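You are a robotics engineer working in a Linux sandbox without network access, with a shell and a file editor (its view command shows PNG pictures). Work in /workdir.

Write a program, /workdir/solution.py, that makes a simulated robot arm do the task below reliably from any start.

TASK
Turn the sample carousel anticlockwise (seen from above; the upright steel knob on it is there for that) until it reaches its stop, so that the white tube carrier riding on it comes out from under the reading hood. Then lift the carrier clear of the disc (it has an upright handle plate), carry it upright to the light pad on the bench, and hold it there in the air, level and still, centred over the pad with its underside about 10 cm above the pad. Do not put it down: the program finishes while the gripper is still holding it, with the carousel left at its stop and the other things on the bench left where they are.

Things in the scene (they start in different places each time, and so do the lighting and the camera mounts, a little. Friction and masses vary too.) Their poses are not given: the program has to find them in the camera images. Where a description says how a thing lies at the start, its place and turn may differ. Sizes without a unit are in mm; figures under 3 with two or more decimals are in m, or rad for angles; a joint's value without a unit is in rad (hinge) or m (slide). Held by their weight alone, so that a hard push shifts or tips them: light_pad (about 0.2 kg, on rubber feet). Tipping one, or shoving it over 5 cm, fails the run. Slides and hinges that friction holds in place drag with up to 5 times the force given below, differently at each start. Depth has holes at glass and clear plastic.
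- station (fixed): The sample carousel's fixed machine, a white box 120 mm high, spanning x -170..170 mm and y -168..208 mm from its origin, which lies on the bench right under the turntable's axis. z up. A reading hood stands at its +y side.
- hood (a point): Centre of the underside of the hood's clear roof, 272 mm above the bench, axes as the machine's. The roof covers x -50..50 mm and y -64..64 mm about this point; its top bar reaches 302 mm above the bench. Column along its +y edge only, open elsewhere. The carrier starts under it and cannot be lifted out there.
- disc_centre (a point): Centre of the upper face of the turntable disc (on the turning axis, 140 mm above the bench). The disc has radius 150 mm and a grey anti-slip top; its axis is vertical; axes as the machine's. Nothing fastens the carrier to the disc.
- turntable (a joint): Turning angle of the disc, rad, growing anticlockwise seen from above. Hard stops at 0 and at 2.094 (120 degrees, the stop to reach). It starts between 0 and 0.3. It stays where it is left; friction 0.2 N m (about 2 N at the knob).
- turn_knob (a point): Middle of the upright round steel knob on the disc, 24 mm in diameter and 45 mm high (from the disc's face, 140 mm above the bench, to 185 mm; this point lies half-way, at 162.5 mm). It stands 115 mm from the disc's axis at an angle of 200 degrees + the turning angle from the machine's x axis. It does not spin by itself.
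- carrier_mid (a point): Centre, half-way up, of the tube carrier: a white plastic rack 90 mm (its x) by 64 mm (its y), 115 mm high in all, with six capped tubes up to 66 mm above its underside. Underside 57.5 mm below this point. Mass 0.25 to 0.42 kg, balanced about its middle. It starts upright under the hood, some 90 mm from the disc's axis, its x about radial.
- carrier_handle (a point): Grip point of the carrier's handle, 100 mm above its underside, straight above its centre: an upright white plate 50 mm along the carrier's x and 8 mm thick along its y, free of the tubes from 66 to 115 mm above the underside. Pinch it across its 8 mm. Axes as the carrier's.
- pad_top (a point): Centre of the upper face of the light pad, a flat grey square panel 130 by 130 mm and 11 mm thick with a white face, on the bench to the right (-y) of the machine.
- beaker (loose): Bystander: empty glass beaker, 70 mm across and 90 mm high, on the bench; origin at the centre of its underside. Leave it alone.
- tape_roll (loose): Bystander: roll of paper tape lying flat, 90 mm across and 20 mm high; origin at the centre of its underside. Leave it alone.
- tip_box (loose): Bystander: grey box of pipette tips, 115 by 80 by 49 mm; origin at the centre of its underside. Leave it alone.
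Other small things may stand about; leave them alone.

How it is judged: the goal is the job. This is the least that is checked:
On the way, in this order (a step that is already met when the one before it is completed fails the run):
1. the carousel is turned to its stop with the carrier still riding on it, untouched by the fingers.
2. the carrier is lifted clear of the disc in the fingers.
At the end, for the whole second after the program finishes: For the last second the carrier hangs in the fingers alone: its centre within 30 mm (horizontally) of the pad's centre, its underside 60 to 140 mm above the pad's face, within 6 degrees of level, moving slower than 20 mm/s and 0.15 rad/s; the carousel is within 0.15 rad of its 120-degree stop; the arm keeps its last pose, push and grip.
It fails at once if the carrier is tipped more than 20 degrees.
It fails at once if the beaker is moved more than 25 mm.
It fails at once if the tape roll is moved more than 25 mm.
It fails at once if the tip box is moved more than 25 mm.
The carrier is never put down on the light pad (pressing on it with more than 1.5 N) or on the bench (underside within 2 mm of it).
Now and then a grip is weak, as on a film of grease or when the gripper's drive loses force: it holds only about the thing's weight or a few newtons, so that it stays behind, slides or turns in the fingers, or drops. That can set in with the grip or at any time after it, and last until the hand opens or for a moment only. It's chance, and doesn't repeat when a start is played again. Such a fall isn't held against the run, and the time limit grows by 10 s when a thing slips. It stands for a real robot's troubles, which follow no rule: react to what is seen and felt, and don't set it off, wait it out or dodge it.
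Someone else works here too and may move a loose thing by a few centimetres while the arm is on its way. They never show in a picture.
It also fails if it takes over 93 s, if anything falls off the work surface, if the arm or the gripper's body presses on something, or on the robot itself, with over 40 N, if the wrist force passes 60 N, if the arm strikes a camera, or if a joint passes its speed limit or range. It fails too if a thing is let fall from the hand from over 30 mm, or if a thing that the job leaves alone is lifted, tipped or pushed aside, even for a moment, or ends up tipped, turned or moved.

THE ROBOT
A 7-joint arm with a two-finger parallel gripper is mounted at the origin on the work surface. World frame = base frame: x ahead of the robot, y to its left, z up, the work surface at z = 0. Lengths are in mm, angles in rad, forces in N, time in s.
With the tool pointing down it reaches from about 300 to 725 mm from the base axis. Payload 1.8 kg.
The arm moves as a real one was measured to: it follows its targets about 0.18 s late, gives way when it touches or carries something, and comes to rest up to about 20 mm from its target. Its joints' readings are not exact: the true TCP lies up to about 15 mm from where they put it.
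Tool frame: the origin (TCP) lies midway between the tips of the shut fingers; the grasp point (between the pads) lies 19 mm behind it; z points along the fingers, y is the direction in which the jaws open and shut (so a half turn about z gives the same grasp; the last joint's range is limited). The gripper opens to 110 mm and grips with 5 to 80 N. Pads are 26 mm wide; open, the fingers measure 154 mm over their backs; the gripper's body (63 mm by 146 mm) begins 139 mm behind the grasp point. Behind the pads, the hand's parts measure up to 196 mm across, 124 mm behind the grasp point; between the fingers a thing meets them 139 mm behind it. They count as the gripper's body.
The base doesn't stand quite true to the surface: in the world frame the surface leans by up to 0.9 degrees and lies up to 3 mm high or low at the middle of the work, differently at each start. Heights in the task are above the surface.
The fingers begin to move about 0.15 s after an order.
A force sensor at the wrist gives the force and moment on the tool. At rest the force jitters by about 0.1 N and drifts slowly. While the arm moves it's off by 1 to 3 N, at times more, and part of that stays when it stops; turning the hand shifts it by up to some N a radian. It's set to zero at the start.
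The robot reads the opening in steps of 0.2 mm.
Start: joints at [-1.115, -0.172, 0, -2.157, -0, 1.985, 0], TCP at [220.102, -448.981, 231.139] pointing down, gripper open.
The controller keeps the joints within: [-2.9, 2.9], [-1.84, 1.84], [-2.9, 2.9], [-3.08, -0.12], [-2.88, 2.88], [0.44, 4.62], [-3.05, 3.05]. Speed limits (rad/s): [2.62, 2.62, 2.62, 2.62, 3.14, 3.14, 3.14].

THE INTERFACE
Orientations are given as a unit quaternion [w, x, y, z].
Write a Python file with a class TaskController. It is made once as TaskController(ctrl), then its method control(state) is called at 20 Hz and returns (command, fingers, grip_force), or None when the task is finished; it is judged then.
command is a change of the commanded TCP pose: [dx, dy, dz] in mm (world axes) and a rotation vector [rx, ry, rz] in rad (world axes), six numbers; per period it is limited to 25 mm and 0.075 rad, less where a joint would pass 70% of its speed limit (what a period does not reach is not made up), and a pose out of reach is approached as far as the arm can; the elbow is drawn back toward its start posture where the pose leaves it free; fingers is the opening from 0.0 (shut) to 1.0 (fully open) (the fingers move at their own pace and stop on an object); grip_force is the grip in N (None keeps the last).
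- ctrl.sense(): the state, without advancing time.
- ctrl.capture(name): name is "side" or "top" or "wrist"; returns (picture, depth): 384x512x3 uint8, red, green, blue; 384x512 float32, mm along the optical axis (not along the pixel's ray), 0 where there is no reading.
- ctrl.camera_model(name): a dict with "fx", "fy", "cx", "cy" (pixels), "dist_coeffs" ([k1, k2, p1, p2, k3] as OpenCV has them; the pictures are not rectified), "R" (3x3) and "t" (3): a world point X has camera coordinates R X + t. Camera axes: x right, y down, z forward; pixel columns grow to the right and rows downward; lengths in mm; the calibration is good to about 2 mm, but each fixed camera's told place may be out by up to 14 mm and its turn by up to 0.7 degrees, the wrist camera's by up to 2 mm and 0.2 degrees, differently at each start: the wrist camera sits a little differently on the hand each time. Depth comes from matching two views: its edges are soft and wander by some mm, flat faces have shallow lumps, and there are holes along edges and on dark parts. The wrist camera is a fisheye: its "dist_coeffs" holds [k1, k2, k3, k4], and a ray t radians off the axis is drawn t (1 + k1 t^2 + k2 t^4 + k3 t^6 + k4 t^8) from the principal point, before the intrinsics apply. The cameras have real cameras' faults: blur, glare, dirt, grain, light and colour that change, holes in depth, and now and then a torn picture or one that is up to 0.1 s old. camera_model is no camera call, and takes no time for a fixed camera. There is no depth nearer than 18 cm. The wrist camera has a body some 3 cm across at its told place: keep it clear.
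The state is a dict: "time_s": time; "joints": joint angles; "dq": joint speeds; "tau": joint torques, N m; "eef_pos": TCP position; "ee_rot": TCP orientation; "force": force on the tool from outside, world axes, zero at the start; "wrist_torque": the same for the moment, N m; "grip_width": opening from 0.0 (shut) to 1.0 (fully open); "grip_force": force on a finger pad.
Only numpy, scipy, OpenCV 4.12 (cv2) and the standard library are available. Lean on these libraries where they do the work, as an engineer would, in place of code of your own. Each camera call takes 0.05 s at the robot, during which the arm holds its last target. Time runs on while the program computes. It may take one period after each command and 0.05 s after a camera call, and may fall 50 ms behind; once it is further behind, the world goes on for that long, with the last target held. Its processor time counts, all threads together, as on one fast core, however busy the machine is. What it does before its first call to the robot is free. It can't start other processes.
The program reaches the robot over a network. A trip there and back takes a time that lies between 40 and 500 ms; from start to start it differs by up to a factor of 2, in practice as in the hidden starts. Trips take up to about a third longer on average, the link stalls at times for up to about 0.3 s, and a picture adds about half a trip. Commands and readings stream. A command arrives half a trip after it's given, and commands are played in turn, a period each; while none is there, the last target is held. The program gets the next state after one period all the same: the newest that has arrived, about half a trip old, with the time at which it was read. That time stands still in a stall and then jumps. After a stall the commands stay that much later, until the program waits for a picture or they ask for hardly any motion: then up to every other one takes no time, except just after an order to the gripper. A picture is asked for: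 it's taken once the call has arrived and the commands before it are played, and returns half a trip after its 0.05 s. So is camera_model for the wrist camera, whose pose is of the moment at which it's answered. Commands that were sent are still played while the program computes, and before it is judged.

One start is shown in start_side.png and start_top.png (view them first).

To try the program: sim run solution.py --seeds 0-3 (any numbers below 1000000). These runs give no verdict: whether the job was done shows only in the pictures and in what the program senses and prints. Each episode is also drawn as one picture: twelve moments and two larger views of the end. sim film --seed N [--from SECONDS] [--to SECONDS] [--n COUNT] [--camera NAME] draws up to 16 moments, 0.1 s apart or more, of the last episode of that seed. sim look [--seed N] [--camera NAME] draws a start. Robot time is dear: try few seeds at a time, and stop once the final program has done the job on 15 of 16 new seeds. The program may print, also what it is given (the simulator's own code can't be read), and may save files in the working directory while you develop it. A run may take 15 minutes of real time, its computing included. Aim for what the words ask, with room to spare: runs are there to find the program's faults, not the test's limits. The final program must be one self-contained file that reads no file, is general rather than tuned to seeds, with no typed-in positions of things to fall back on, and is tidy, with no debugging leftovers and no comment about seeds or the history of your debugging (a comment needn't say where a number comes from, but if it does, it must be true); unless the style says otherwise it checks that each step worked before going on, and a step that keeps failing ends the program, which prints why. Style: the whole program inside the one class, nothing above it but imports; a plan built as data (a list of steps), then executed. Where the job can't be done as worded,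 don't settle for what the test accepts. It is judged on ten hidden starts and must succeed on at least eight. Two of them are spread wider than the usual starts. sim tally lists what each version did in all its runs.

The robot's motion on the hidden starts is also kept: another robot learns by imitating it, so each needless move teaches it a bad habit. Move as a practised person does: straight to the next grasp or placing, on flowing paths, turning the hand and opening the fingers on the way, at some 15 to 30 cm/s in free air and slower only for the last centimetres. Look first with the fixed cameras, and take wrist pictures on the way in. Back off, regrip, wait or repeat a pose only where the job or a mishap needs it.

View /workdir/start_side.png

View /workdir/start_top.png

```bash
cd /workdir; ls -la; sim --help; sim run --help; sim look --help; sim film --help; python3 --version; nproc
```

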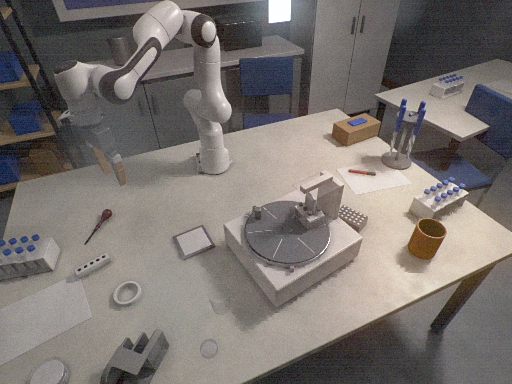

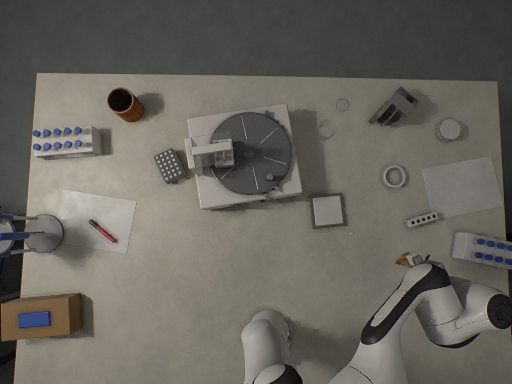

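```text
total 600
drwxr-xr-x  3 agent agent   4096 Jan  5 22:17 .
drwxr-xr-x 23 root  root    4096 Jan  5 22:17 ..
drwxr-xr-x  2 agent agent   4096 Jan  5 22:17 pics
-rw-r--r--  1 agent agent 371379 Jan  1  1970 start_side.png
-rw-r--r--  1 agent agent 225954 Jan  1  1970 start_top.png
usage: sim [-h] {run,look,film,tally} ...

positional arguments:
  {run,look,film,tally}

options:
  -h, --help            show this help message and exit
usage: sim run [-h] [--seeds SEEDS] [--film] program

positional arguments:
  program

options:
  -h, --help     show this help message and exit
  --seeds SEEDS
  --film
usage: sim look [-h] [--seed SEED] [--camera CAMERA]

options:
  -h, --help       show this help message and exit
  --seed SEED
  --camera CAMERA
usage: sim film [-h] [--seed SEED] [--from START] [--to STOP] [--n N]
                [--camera CAMERA]

options:
  -h, --help       show this help message and exit
  --seed SEED
  --from START
  --to STOP
  --n N
  --camera CAMERA
Python 3.13.15
4
```

```bash
cd /workdir; mkdir -p dev data; cat > dev/dump.py <<'E'
import numpy as np, pickle, time, os
class TaskController:
    def __init__(s, ctrl):
        s.c=ctrl
    def control(s, st):
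        d={'state':st}
        for n in ('top','side','wrist'):
            d[n]=s.c.capture(n); d[n+'_m']=s.c.camera_model(n); print(n, s.c.sense()['time_s'])
        d['top2']=s.c.capture('top')
        k=len(os.listdir('/workdir/data'))
        name='/workdir/data/d%d.pkl'%int(abs(d['top_m']['t'][0])*1000)
        pickle.dump(d,open(name,'wb'))
        print(name); print(st)
        for n in ('top','side','wrist'): print(d[n+'_m'])
        return None
E
sim run dev/dump.py --seeds 0-0; ls data pics; sim tally
```

```text
seed 0: ran (2.04 s)
  peaks (forces smoothed over 0.04 s; joint_speed as a share of its limit): {'wrist_N': 0.04, 'joint_speed': 0.0}
  printed:
    top 0.125
    side 0.2667
    wrist 0.5417
    /workdir/data/d28927.pkl
    {'time_s': 0.0, 'joints': array([-1.11500797e+00, -1.72888096e-01,  1.51091329e-05, -2.16012335e+00,
           -1.87676689e-07,  1.98522870e+00,  1.49592708e-05]), 'dq': array([-8.30812666e-04, -5.04163616e-04, -6.16635818e-04,  4.78370321e-05,
            4.29730637e-04,  1.40960845e-03,  2.42637873e-04]), 'tau': array([-1.20746613e-01, -2.69213703e+01, -2.90148001e-01,  2.54956963e+01,
            7.58940484e-01,  2.74029924e+00,  1.93600622e-02]), 'eef_pos': array([ 219.54724758, -447.84369874,  230.12426292]), 'ee_rot': array([-5.29615767e-04,  8.48577892e-01, -5.29069517e-01, -8.52100983e-04]), 'force': array([0., 0., 0.]), 'wrist_torque': array([-0.00312758, -0.00202303, -0.00470438]), 'grip_force': 0.0, 'grip_width': 1.0}
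    {'fx': 345.12, 'fy': 344.74666666666667, 'cx': 263.21733333333333, 'cy': 191.98, 'dist_coeffs': array([-5.457e-02,  6.415e-02,  2.800e-04, -1.000e-05, -2.073e-02]), 'R': array([[-0.01302168, -0.99989016, -0.00707821],
           [-0.9926627 ,  0.01377795, -0.12012883],
           [ 0.12021316,  0.005462  , -0.99273308]]), 't': array([  28.9273863 ,  539.58887119, 1280.46825169])}
    {'fx': 313.576, 'fy': 313.208, 'cx': 259.348, 'cy': 194.332, 'dist_coeffs': array([-5.293e-02,  5.821e-02,  7.000e-05,  2.400e-04, -1.911e-02]), 'R': array([[ 0.36381801,  0.93124873,  0.0203039 ],
           [ 0.6037941 , -0.21917875, -0.76641592],
           [-0.70927367,  0.29109529, -0.64202367]]), 't': array([-211.5059365 , -170.68177074, 1606.47653436])}
    {'fx': 173.67466666666667, 'fy': 154.57066666666665, 'cx': 256.4386666666667, 'cy': 193.47333333333333, 'dist_coeffs': array([-0.01477, -0.03108,  0.00975, -0.00104]), 'R': array([[-8.97687181e-01, -4.40633289e-01, -1.73127302e-04],
           [-4.28204880e-01,  8.72274413e-01,  2.36173515e-01],
           [-1.03914898e-01,  2.12084071e-01, -9.71710883e-01]]), 't': array([-20.43530584, 454.22522421, 575.93716266])}
1 run
data:
d28927.pkl

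pics:
version 1, dev/dump.py: 1 runs, on seeds 0; peak wrist force 0 N, highest fall 0 mm, largest shift of a thing to be left alone 0 mm
The program as it stands hasn't run.
```

```bash
cd /workdir; sed -i "s/print(name); print(st)/print(name)/; /for n in ('top','side','wrist'): print/d; s/; print(n, s.c.sense()\['time_s'\])//" dev/dump.py; mv data/d28927.pkl data/s0.pkl; sim run dev/dump.py --seeds 1-11 > /tmp/o; grep -E "seed|pkl" /tmp/o | paste - - | awk '{gsub(":","",$2); print "mv " $NF " data/s" $2 ".pkl"}' | sh; ls data pics
cat > dev/v.py <<'E'
import pickle,cv2,numpy as np
D=[pickle.load(open(f'data/s{i}.pkl','rb')) for i in range(12)]
im=np.vstack([np.hstack([D[r*3+c]['top'][0] for c in range(3)]) for r in range(4)])
cv2.imwrite('pics/tops.png',im[...,::-1])
d=D[0]
rows=[]
for n in('top','side','wrist'):
    p,z=d[n]; lo,hi=np.percentile(z[z>0],[1,70])
    c=cv2.applyColorMap(np.clip((z-lo)/(hi-lo)*255,0,255).astype('u1'),cv2.COLORMAP_TURBO); c[z==0]=0
    rows.append(np.hstack([p[...,::-1],c]))
cv2.imwrite('pics/d0.png',cv2.resize(np.vstack(rows),None,fx=1.5,fy=1.5))
E
python3 dev/v.py
```

View /workdir/pics/tops.png

View /workdir/pics/d0.png

```text
data:
s0.pkl
s1.pkl
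s10.pkl
s11.pkl
s2.pkl
s3.pkl
s4.pkl
s5.pkl
s6.pkl
s7.pkl
s8.pkl
s9.pkl

pics:
```

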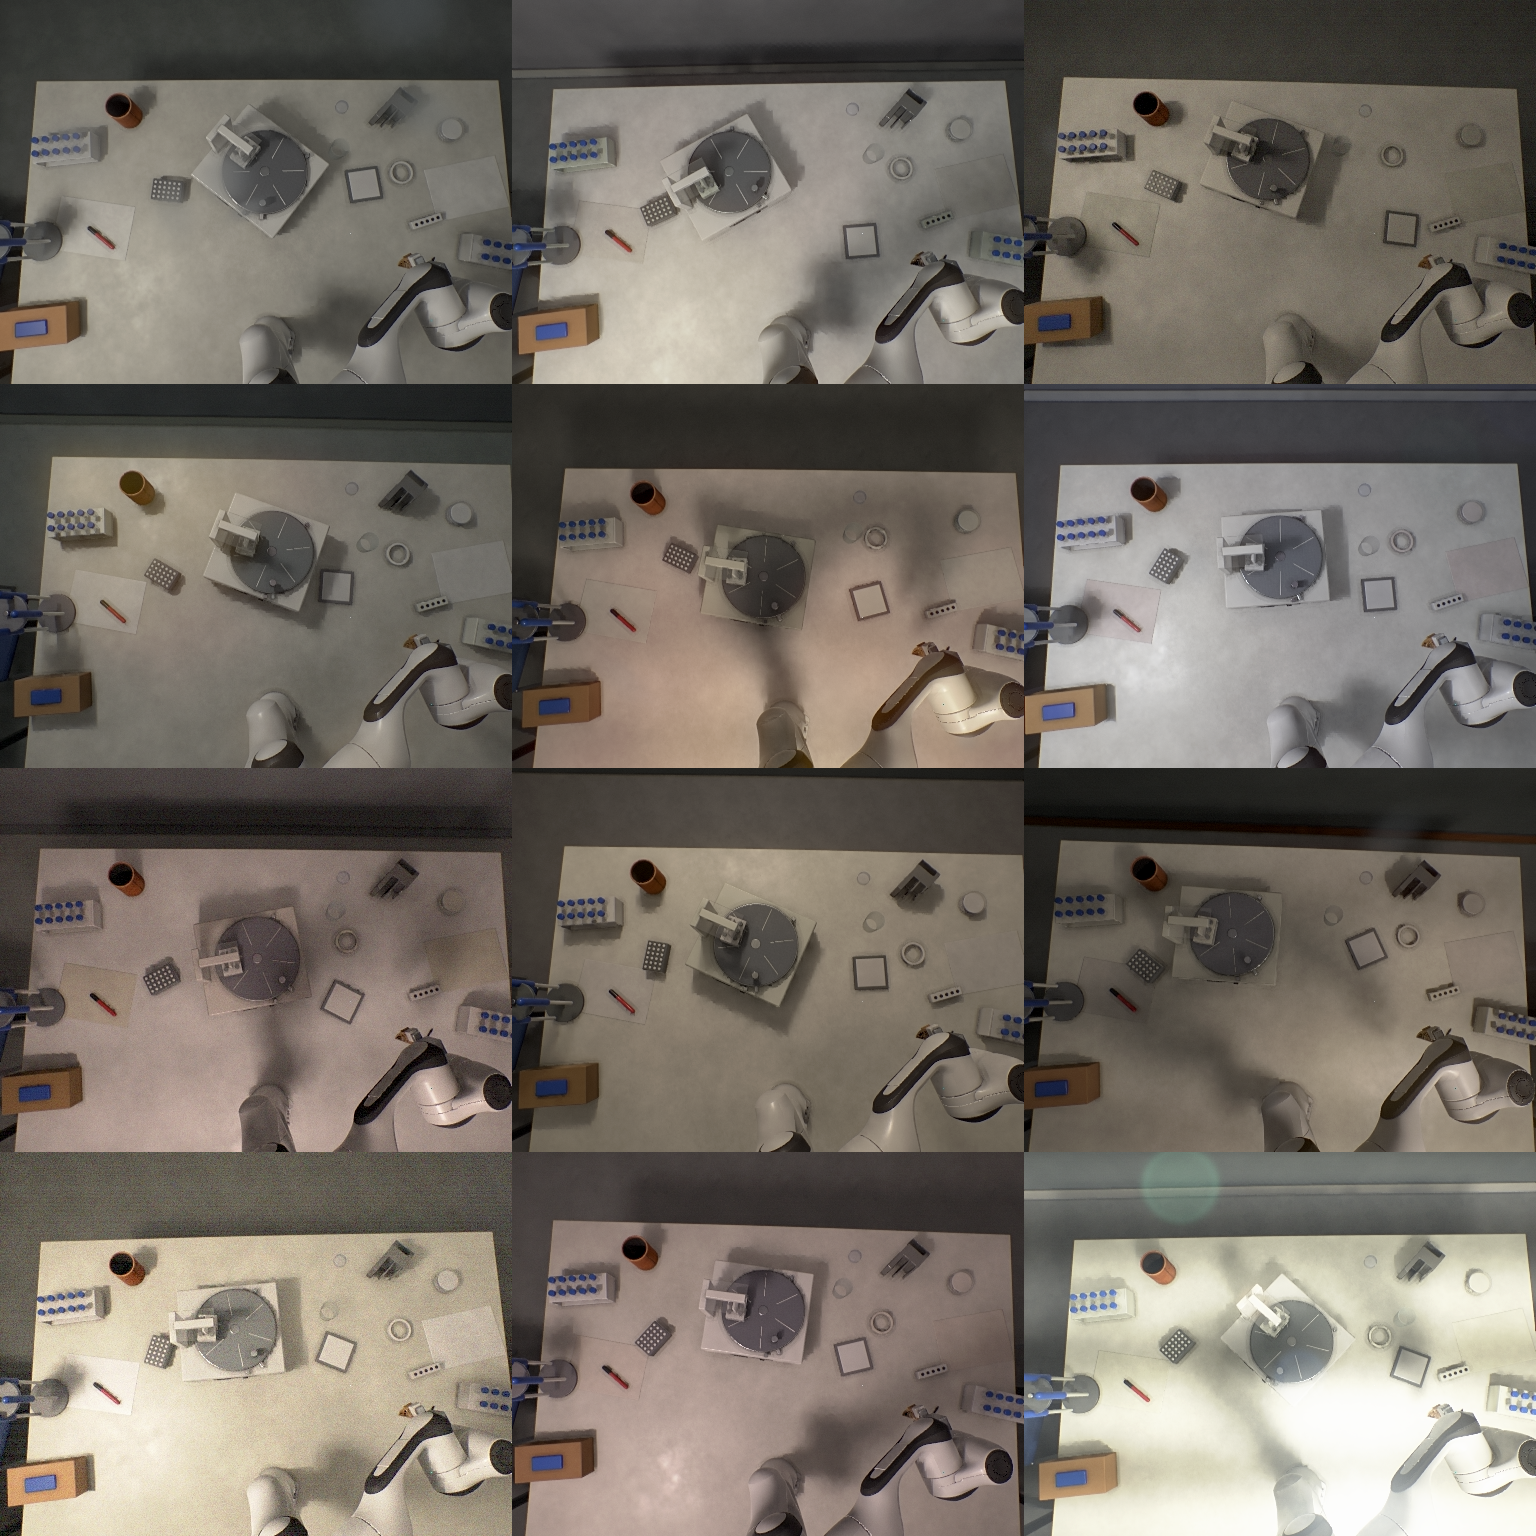

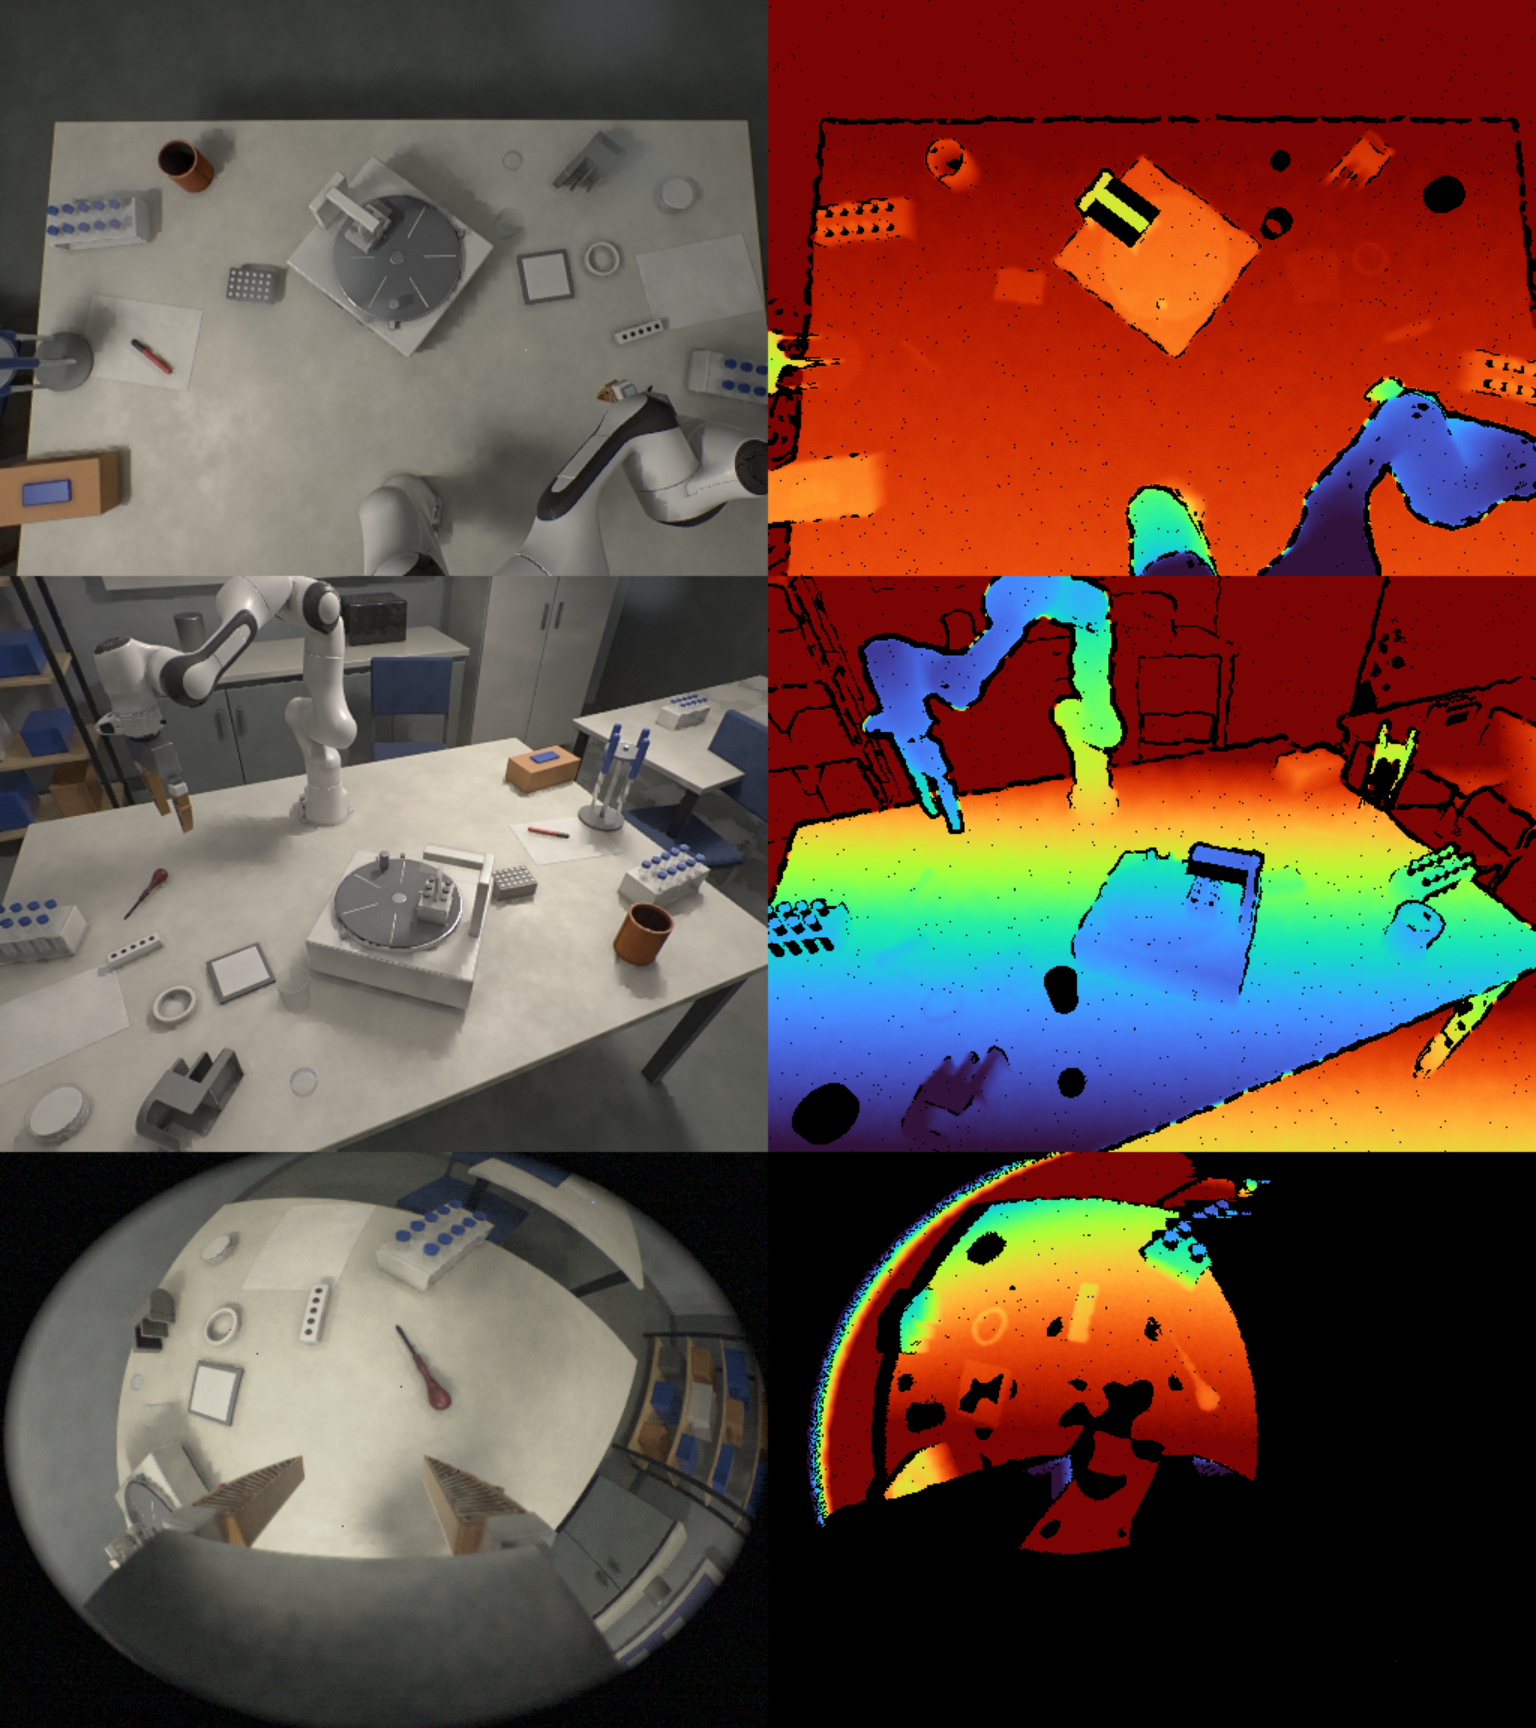

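```bash
cd /workdir; cat > dev/u.py <<'E'
import pickle,cv2,numpy as np
from scipy.spatial.transform import Rotation as Rot
np.set_printoptions(precision=3,suppress=True,linewidth=150)
def cloud(z,m):
    K=np.array([[m['fx'],0,m['cx']],[0,m['fy'],m['cy']],[0,0,1]])
    uv=np.stack(np.meshgrid(np.arange(512.),np.arange(384.)),-1).reshape(-1,1,2)
    d=np.asarray(m['dist_coeffs'])
    r=(cv2.fisheye.undistortPoints(uv,K,d) if len(d)==4 else cv2.undistortPoints(uv,K,d)).reshape(384,512,2)
    P=np.dstack([r,np.ones((384,512))])*z[...,None]
    return (P-m['t'])@m['R']
def proj(X,m):
    K=np.array([[m['fx'],0,m['cx']],[0,m['fy'],m['cy']],[0,0,1]])
    d=np.asarray(m['dist_coeffs']); P=(X.reshape(-1,3)@m['R'].T+m['t']).reshape(-1,1,3)
    f=cv2.fisheye.projectPoints if len(d)==4 else cv2.projectPoints
    return f(P,np.zeros(3),np.zeros(3),K,d)[0].reshape(X.shape[:-1]+(2,))
def plane(P):
    Q=P[np.abs(P[:,2])<40]
    for tol in(15,8,5,4):
        c=np.linalg.lstsq(np.c_[Q[:,:2],np.ones(len(Q))],Q[:,2],rcond=None)[0]
        r=P[:,2]-P[:,:2]@c[:2]-c[2]; Q=P[np.abs(r)<tol]
    return c,r[np.abs(r)<8].std()
E
cat > dev/v2.py <<'E'
from u import *
rows=[]
for i in range(12):
    d=pickle.load(open(f'data/s{i}.pkl','rb')); row=[]
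    for n in('top','side','wrist'):
        p,z=d[n];m=d[n+'_m'];W=cloud(z,m);P=W[z>0]
        P=P[(P[:,0]>100)&(P[:,0]<850)&(abs(P[:,1])<600)]
        c,s=plane(P); print(i,n,c[:2]*57.3,(c@[500,0,1]).round(1),s.round(2),-m['R'].T@m['t'])
        if n!='wrist' and i<4:
            h=W[...,2]-W[...,:2]@c[:2]-c[2]
            col=cv2.applyColorMap(np.clip((h-100)/110*255,0,255).astype('u1'),cv2.COLORMAP_TURBO);col[z==0]=0
            k=(abs(h-140)<5)&(abs(W[...,1])<300)&(W[...,0]>300)&(W[...,0]<800)
            v,u=np.median(np.argwhere(k),0).astype(int)
            for a in(p[...,::-1],col): row.append(cv2.resize(a[v-75:v+75,u-75:u+75],None,fx=3,fy=3,interpolation=cv2.INTER_CUBIC))
    if row: rows.append(np.hstack(row))
    st=d['state'];R=Rot.from_quat(st['ee_rot'],scalar_first=True).as_matrix();m=d['wrist_m']
    print('  cam in tool',R.T@(-m['R'].T@m['t']-st['eef_pos']),(m['R']@R)[2])
print(R)
cv2.imwrite('pics/h.png',np.vstack(rows))
E
python3 dev/v2.py; python3 -c "import scipy;print(scipy.__version__)"
```

View /workdir/pics/h.png

```text
0 top [-0.143  0.598] 5.2 3.19 [ 382.077   14.496 1336.188]
0 side [-0.651  0.796] 7.9 2.78 [1319.438 -308.083  904.877]
0 wrist [-0.616 -0.838] -4.5 1.64 [ 236.005 -527.361  452.365]
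  cam in tool [  78.198   20.224 -222.398] [-0.234 -0.     0.972]
1 top [-0.917  0.551] -0.5 3.24 [ 371.093   40.354 1350.014]
1 side [-1.016 -0.138] -3.0 2.8 [1330.37  -286.264  910.637]
1 wrist [-1.429 -1.411] -10.0 1.56 [ 235.997 -527.364  452.367]
  cam in tool [  78.195   20.225 -222.406] [-0.234 -0.     0.972]
2 top [0.45  0.771] 13.4 3.26 [ 369.179   38.198 1361.702]
2 side [0.598 0.888] -11.4 2.81 [1314.997 -287.97   942.019]
2 wrist [-0.668 -0.867] -9.0 1.61 [ 236.001 -527.361  452.369]
  cam in tool [  78.19    20.237 -222.402] [-0.234 -0.     0.972]
3 top [ 0.739 -0.221] 4.4 3.28 [ 364.63    30.203 1357.378]
3 side [ 0.977 -0.405] -9.0 2.81 [1284.968 -272.936  917.672]
3 wrist [ 0.16  -1.057] -11.5 1.58 [ 235.998 -527.359  452.368]
  cam in tool [  78.194   20.224 -222.402] [-0.234 -0.     0.972]
4 top [-0.788 -0.085] -9.8 3.31 [ 368.929   28.554 1352.508]
4 side [-0.874  0.177] -1.6 2.83 [1342.496 -314.441  932.004]
4 wrist [-1.254 -1.495] -7.3 1.53 [ 236.001 -527.361  452.367]
  cam in tool [  78.193   20.23  -222.399] [-0.234 -0.     0.972]
5 top [-0.116  0.747] -7.4 3.25 [ 368.807   31.232 1337.467]
5 side [0.048 1.09 ] -3.7 2.7 [1297.879 -303.071  925.15 ]
5 wrist [-0.784 -0.687] -10.1 1.61 [ 236.003 -527.361  452.367]
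  cam in tool [  78.198   20.23  -222.408] [-0.234 -0.     0.972]
6 top [-0.58 -0.35] 2.8 3.24 [ 406.479   20.958 1349.917]
6 side [-0.163  0.116] -3.2 2.77 [1325.928 -294.85   917.702]
6 wrist [-1.339 -1.187] -4.1 1.52 [ 236.003 -527.361  452.366]
  cam in tool [  78.195   20.218 -222.396] [-0.234 -0.     0.972]
7 top [0.939 0.631] 3.8 3.24 [ 339.737    9.335 1334.434]
7 side [0.357 0.731] 2.6 2.71 [1292.26  -311.672  933.335]
7 wrist [-0.436 -0.613] -6.1 1.6 [ 236.001 -527.362  452.369]
  cam in tool [  78.199   20.222 -222.417] [-0.234 -0.     0.972]
8 top [-0.274 -0.144] 1.9 3.27 [ 397.314   42.967 1351.234]
8 side [-0.507 -0.388] 4.5 2.87 [1336.531 -302.105  945.321]
8 wrist [-1.14  -1.517] -10.0 1.54 [ 236.    -527.359  452.37 ]
  cam in tool [  78.19    20.218 -222.396] [-0.234 -0.     0.972]
9 top [-0.467 -0.389] 2.9 3.24 [ 387.603   47.674 1357.444]
9 side [-0.84   0.172] -12.1 2.77 [1340.124 -276.479  917.849]
9 wrist [-1.307 -1.861] -9.1 1.56 [ 235.996 -527.365  452.368]
  cam in tool [  78.193   20.242 -222.384] [-0.234 -0.     0.972]
10 top [-0.753  0.81 ] -2.4 3.31 [ 409.782   14.399 1362.756]
10 side [-0.935  0.803] 6.7 2.89 [1345.264 -280.158  940.842]
10 wrist [-1.256 -1.018] -8.8 1.56 [ 236.005 -527.363  452.365]
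  cam in tool [  78.193   20.225 -222.405] [-0.234 -0.     0.972]
11 top [-0.097 -0.388] -0.5 3.29 [ 353.154   35.021 1358.552]
11 side [ 0.318 -0.12 ] 7.8 2.85 [1323.214 -298.644  960.211]
11 wrist [-0.576 -1.741] -14.7 1.66 [ 235.998 -527.358  452.372]
  cam in tool [  78.197   20.228 -222.416] [-0.234 -0.     0.972]
[[ 0.44  -0.898 -0.001]
 [-0.898 -0.44   0.002]
 [-0.002 -0.    -1.   ]]
1.16.1
```

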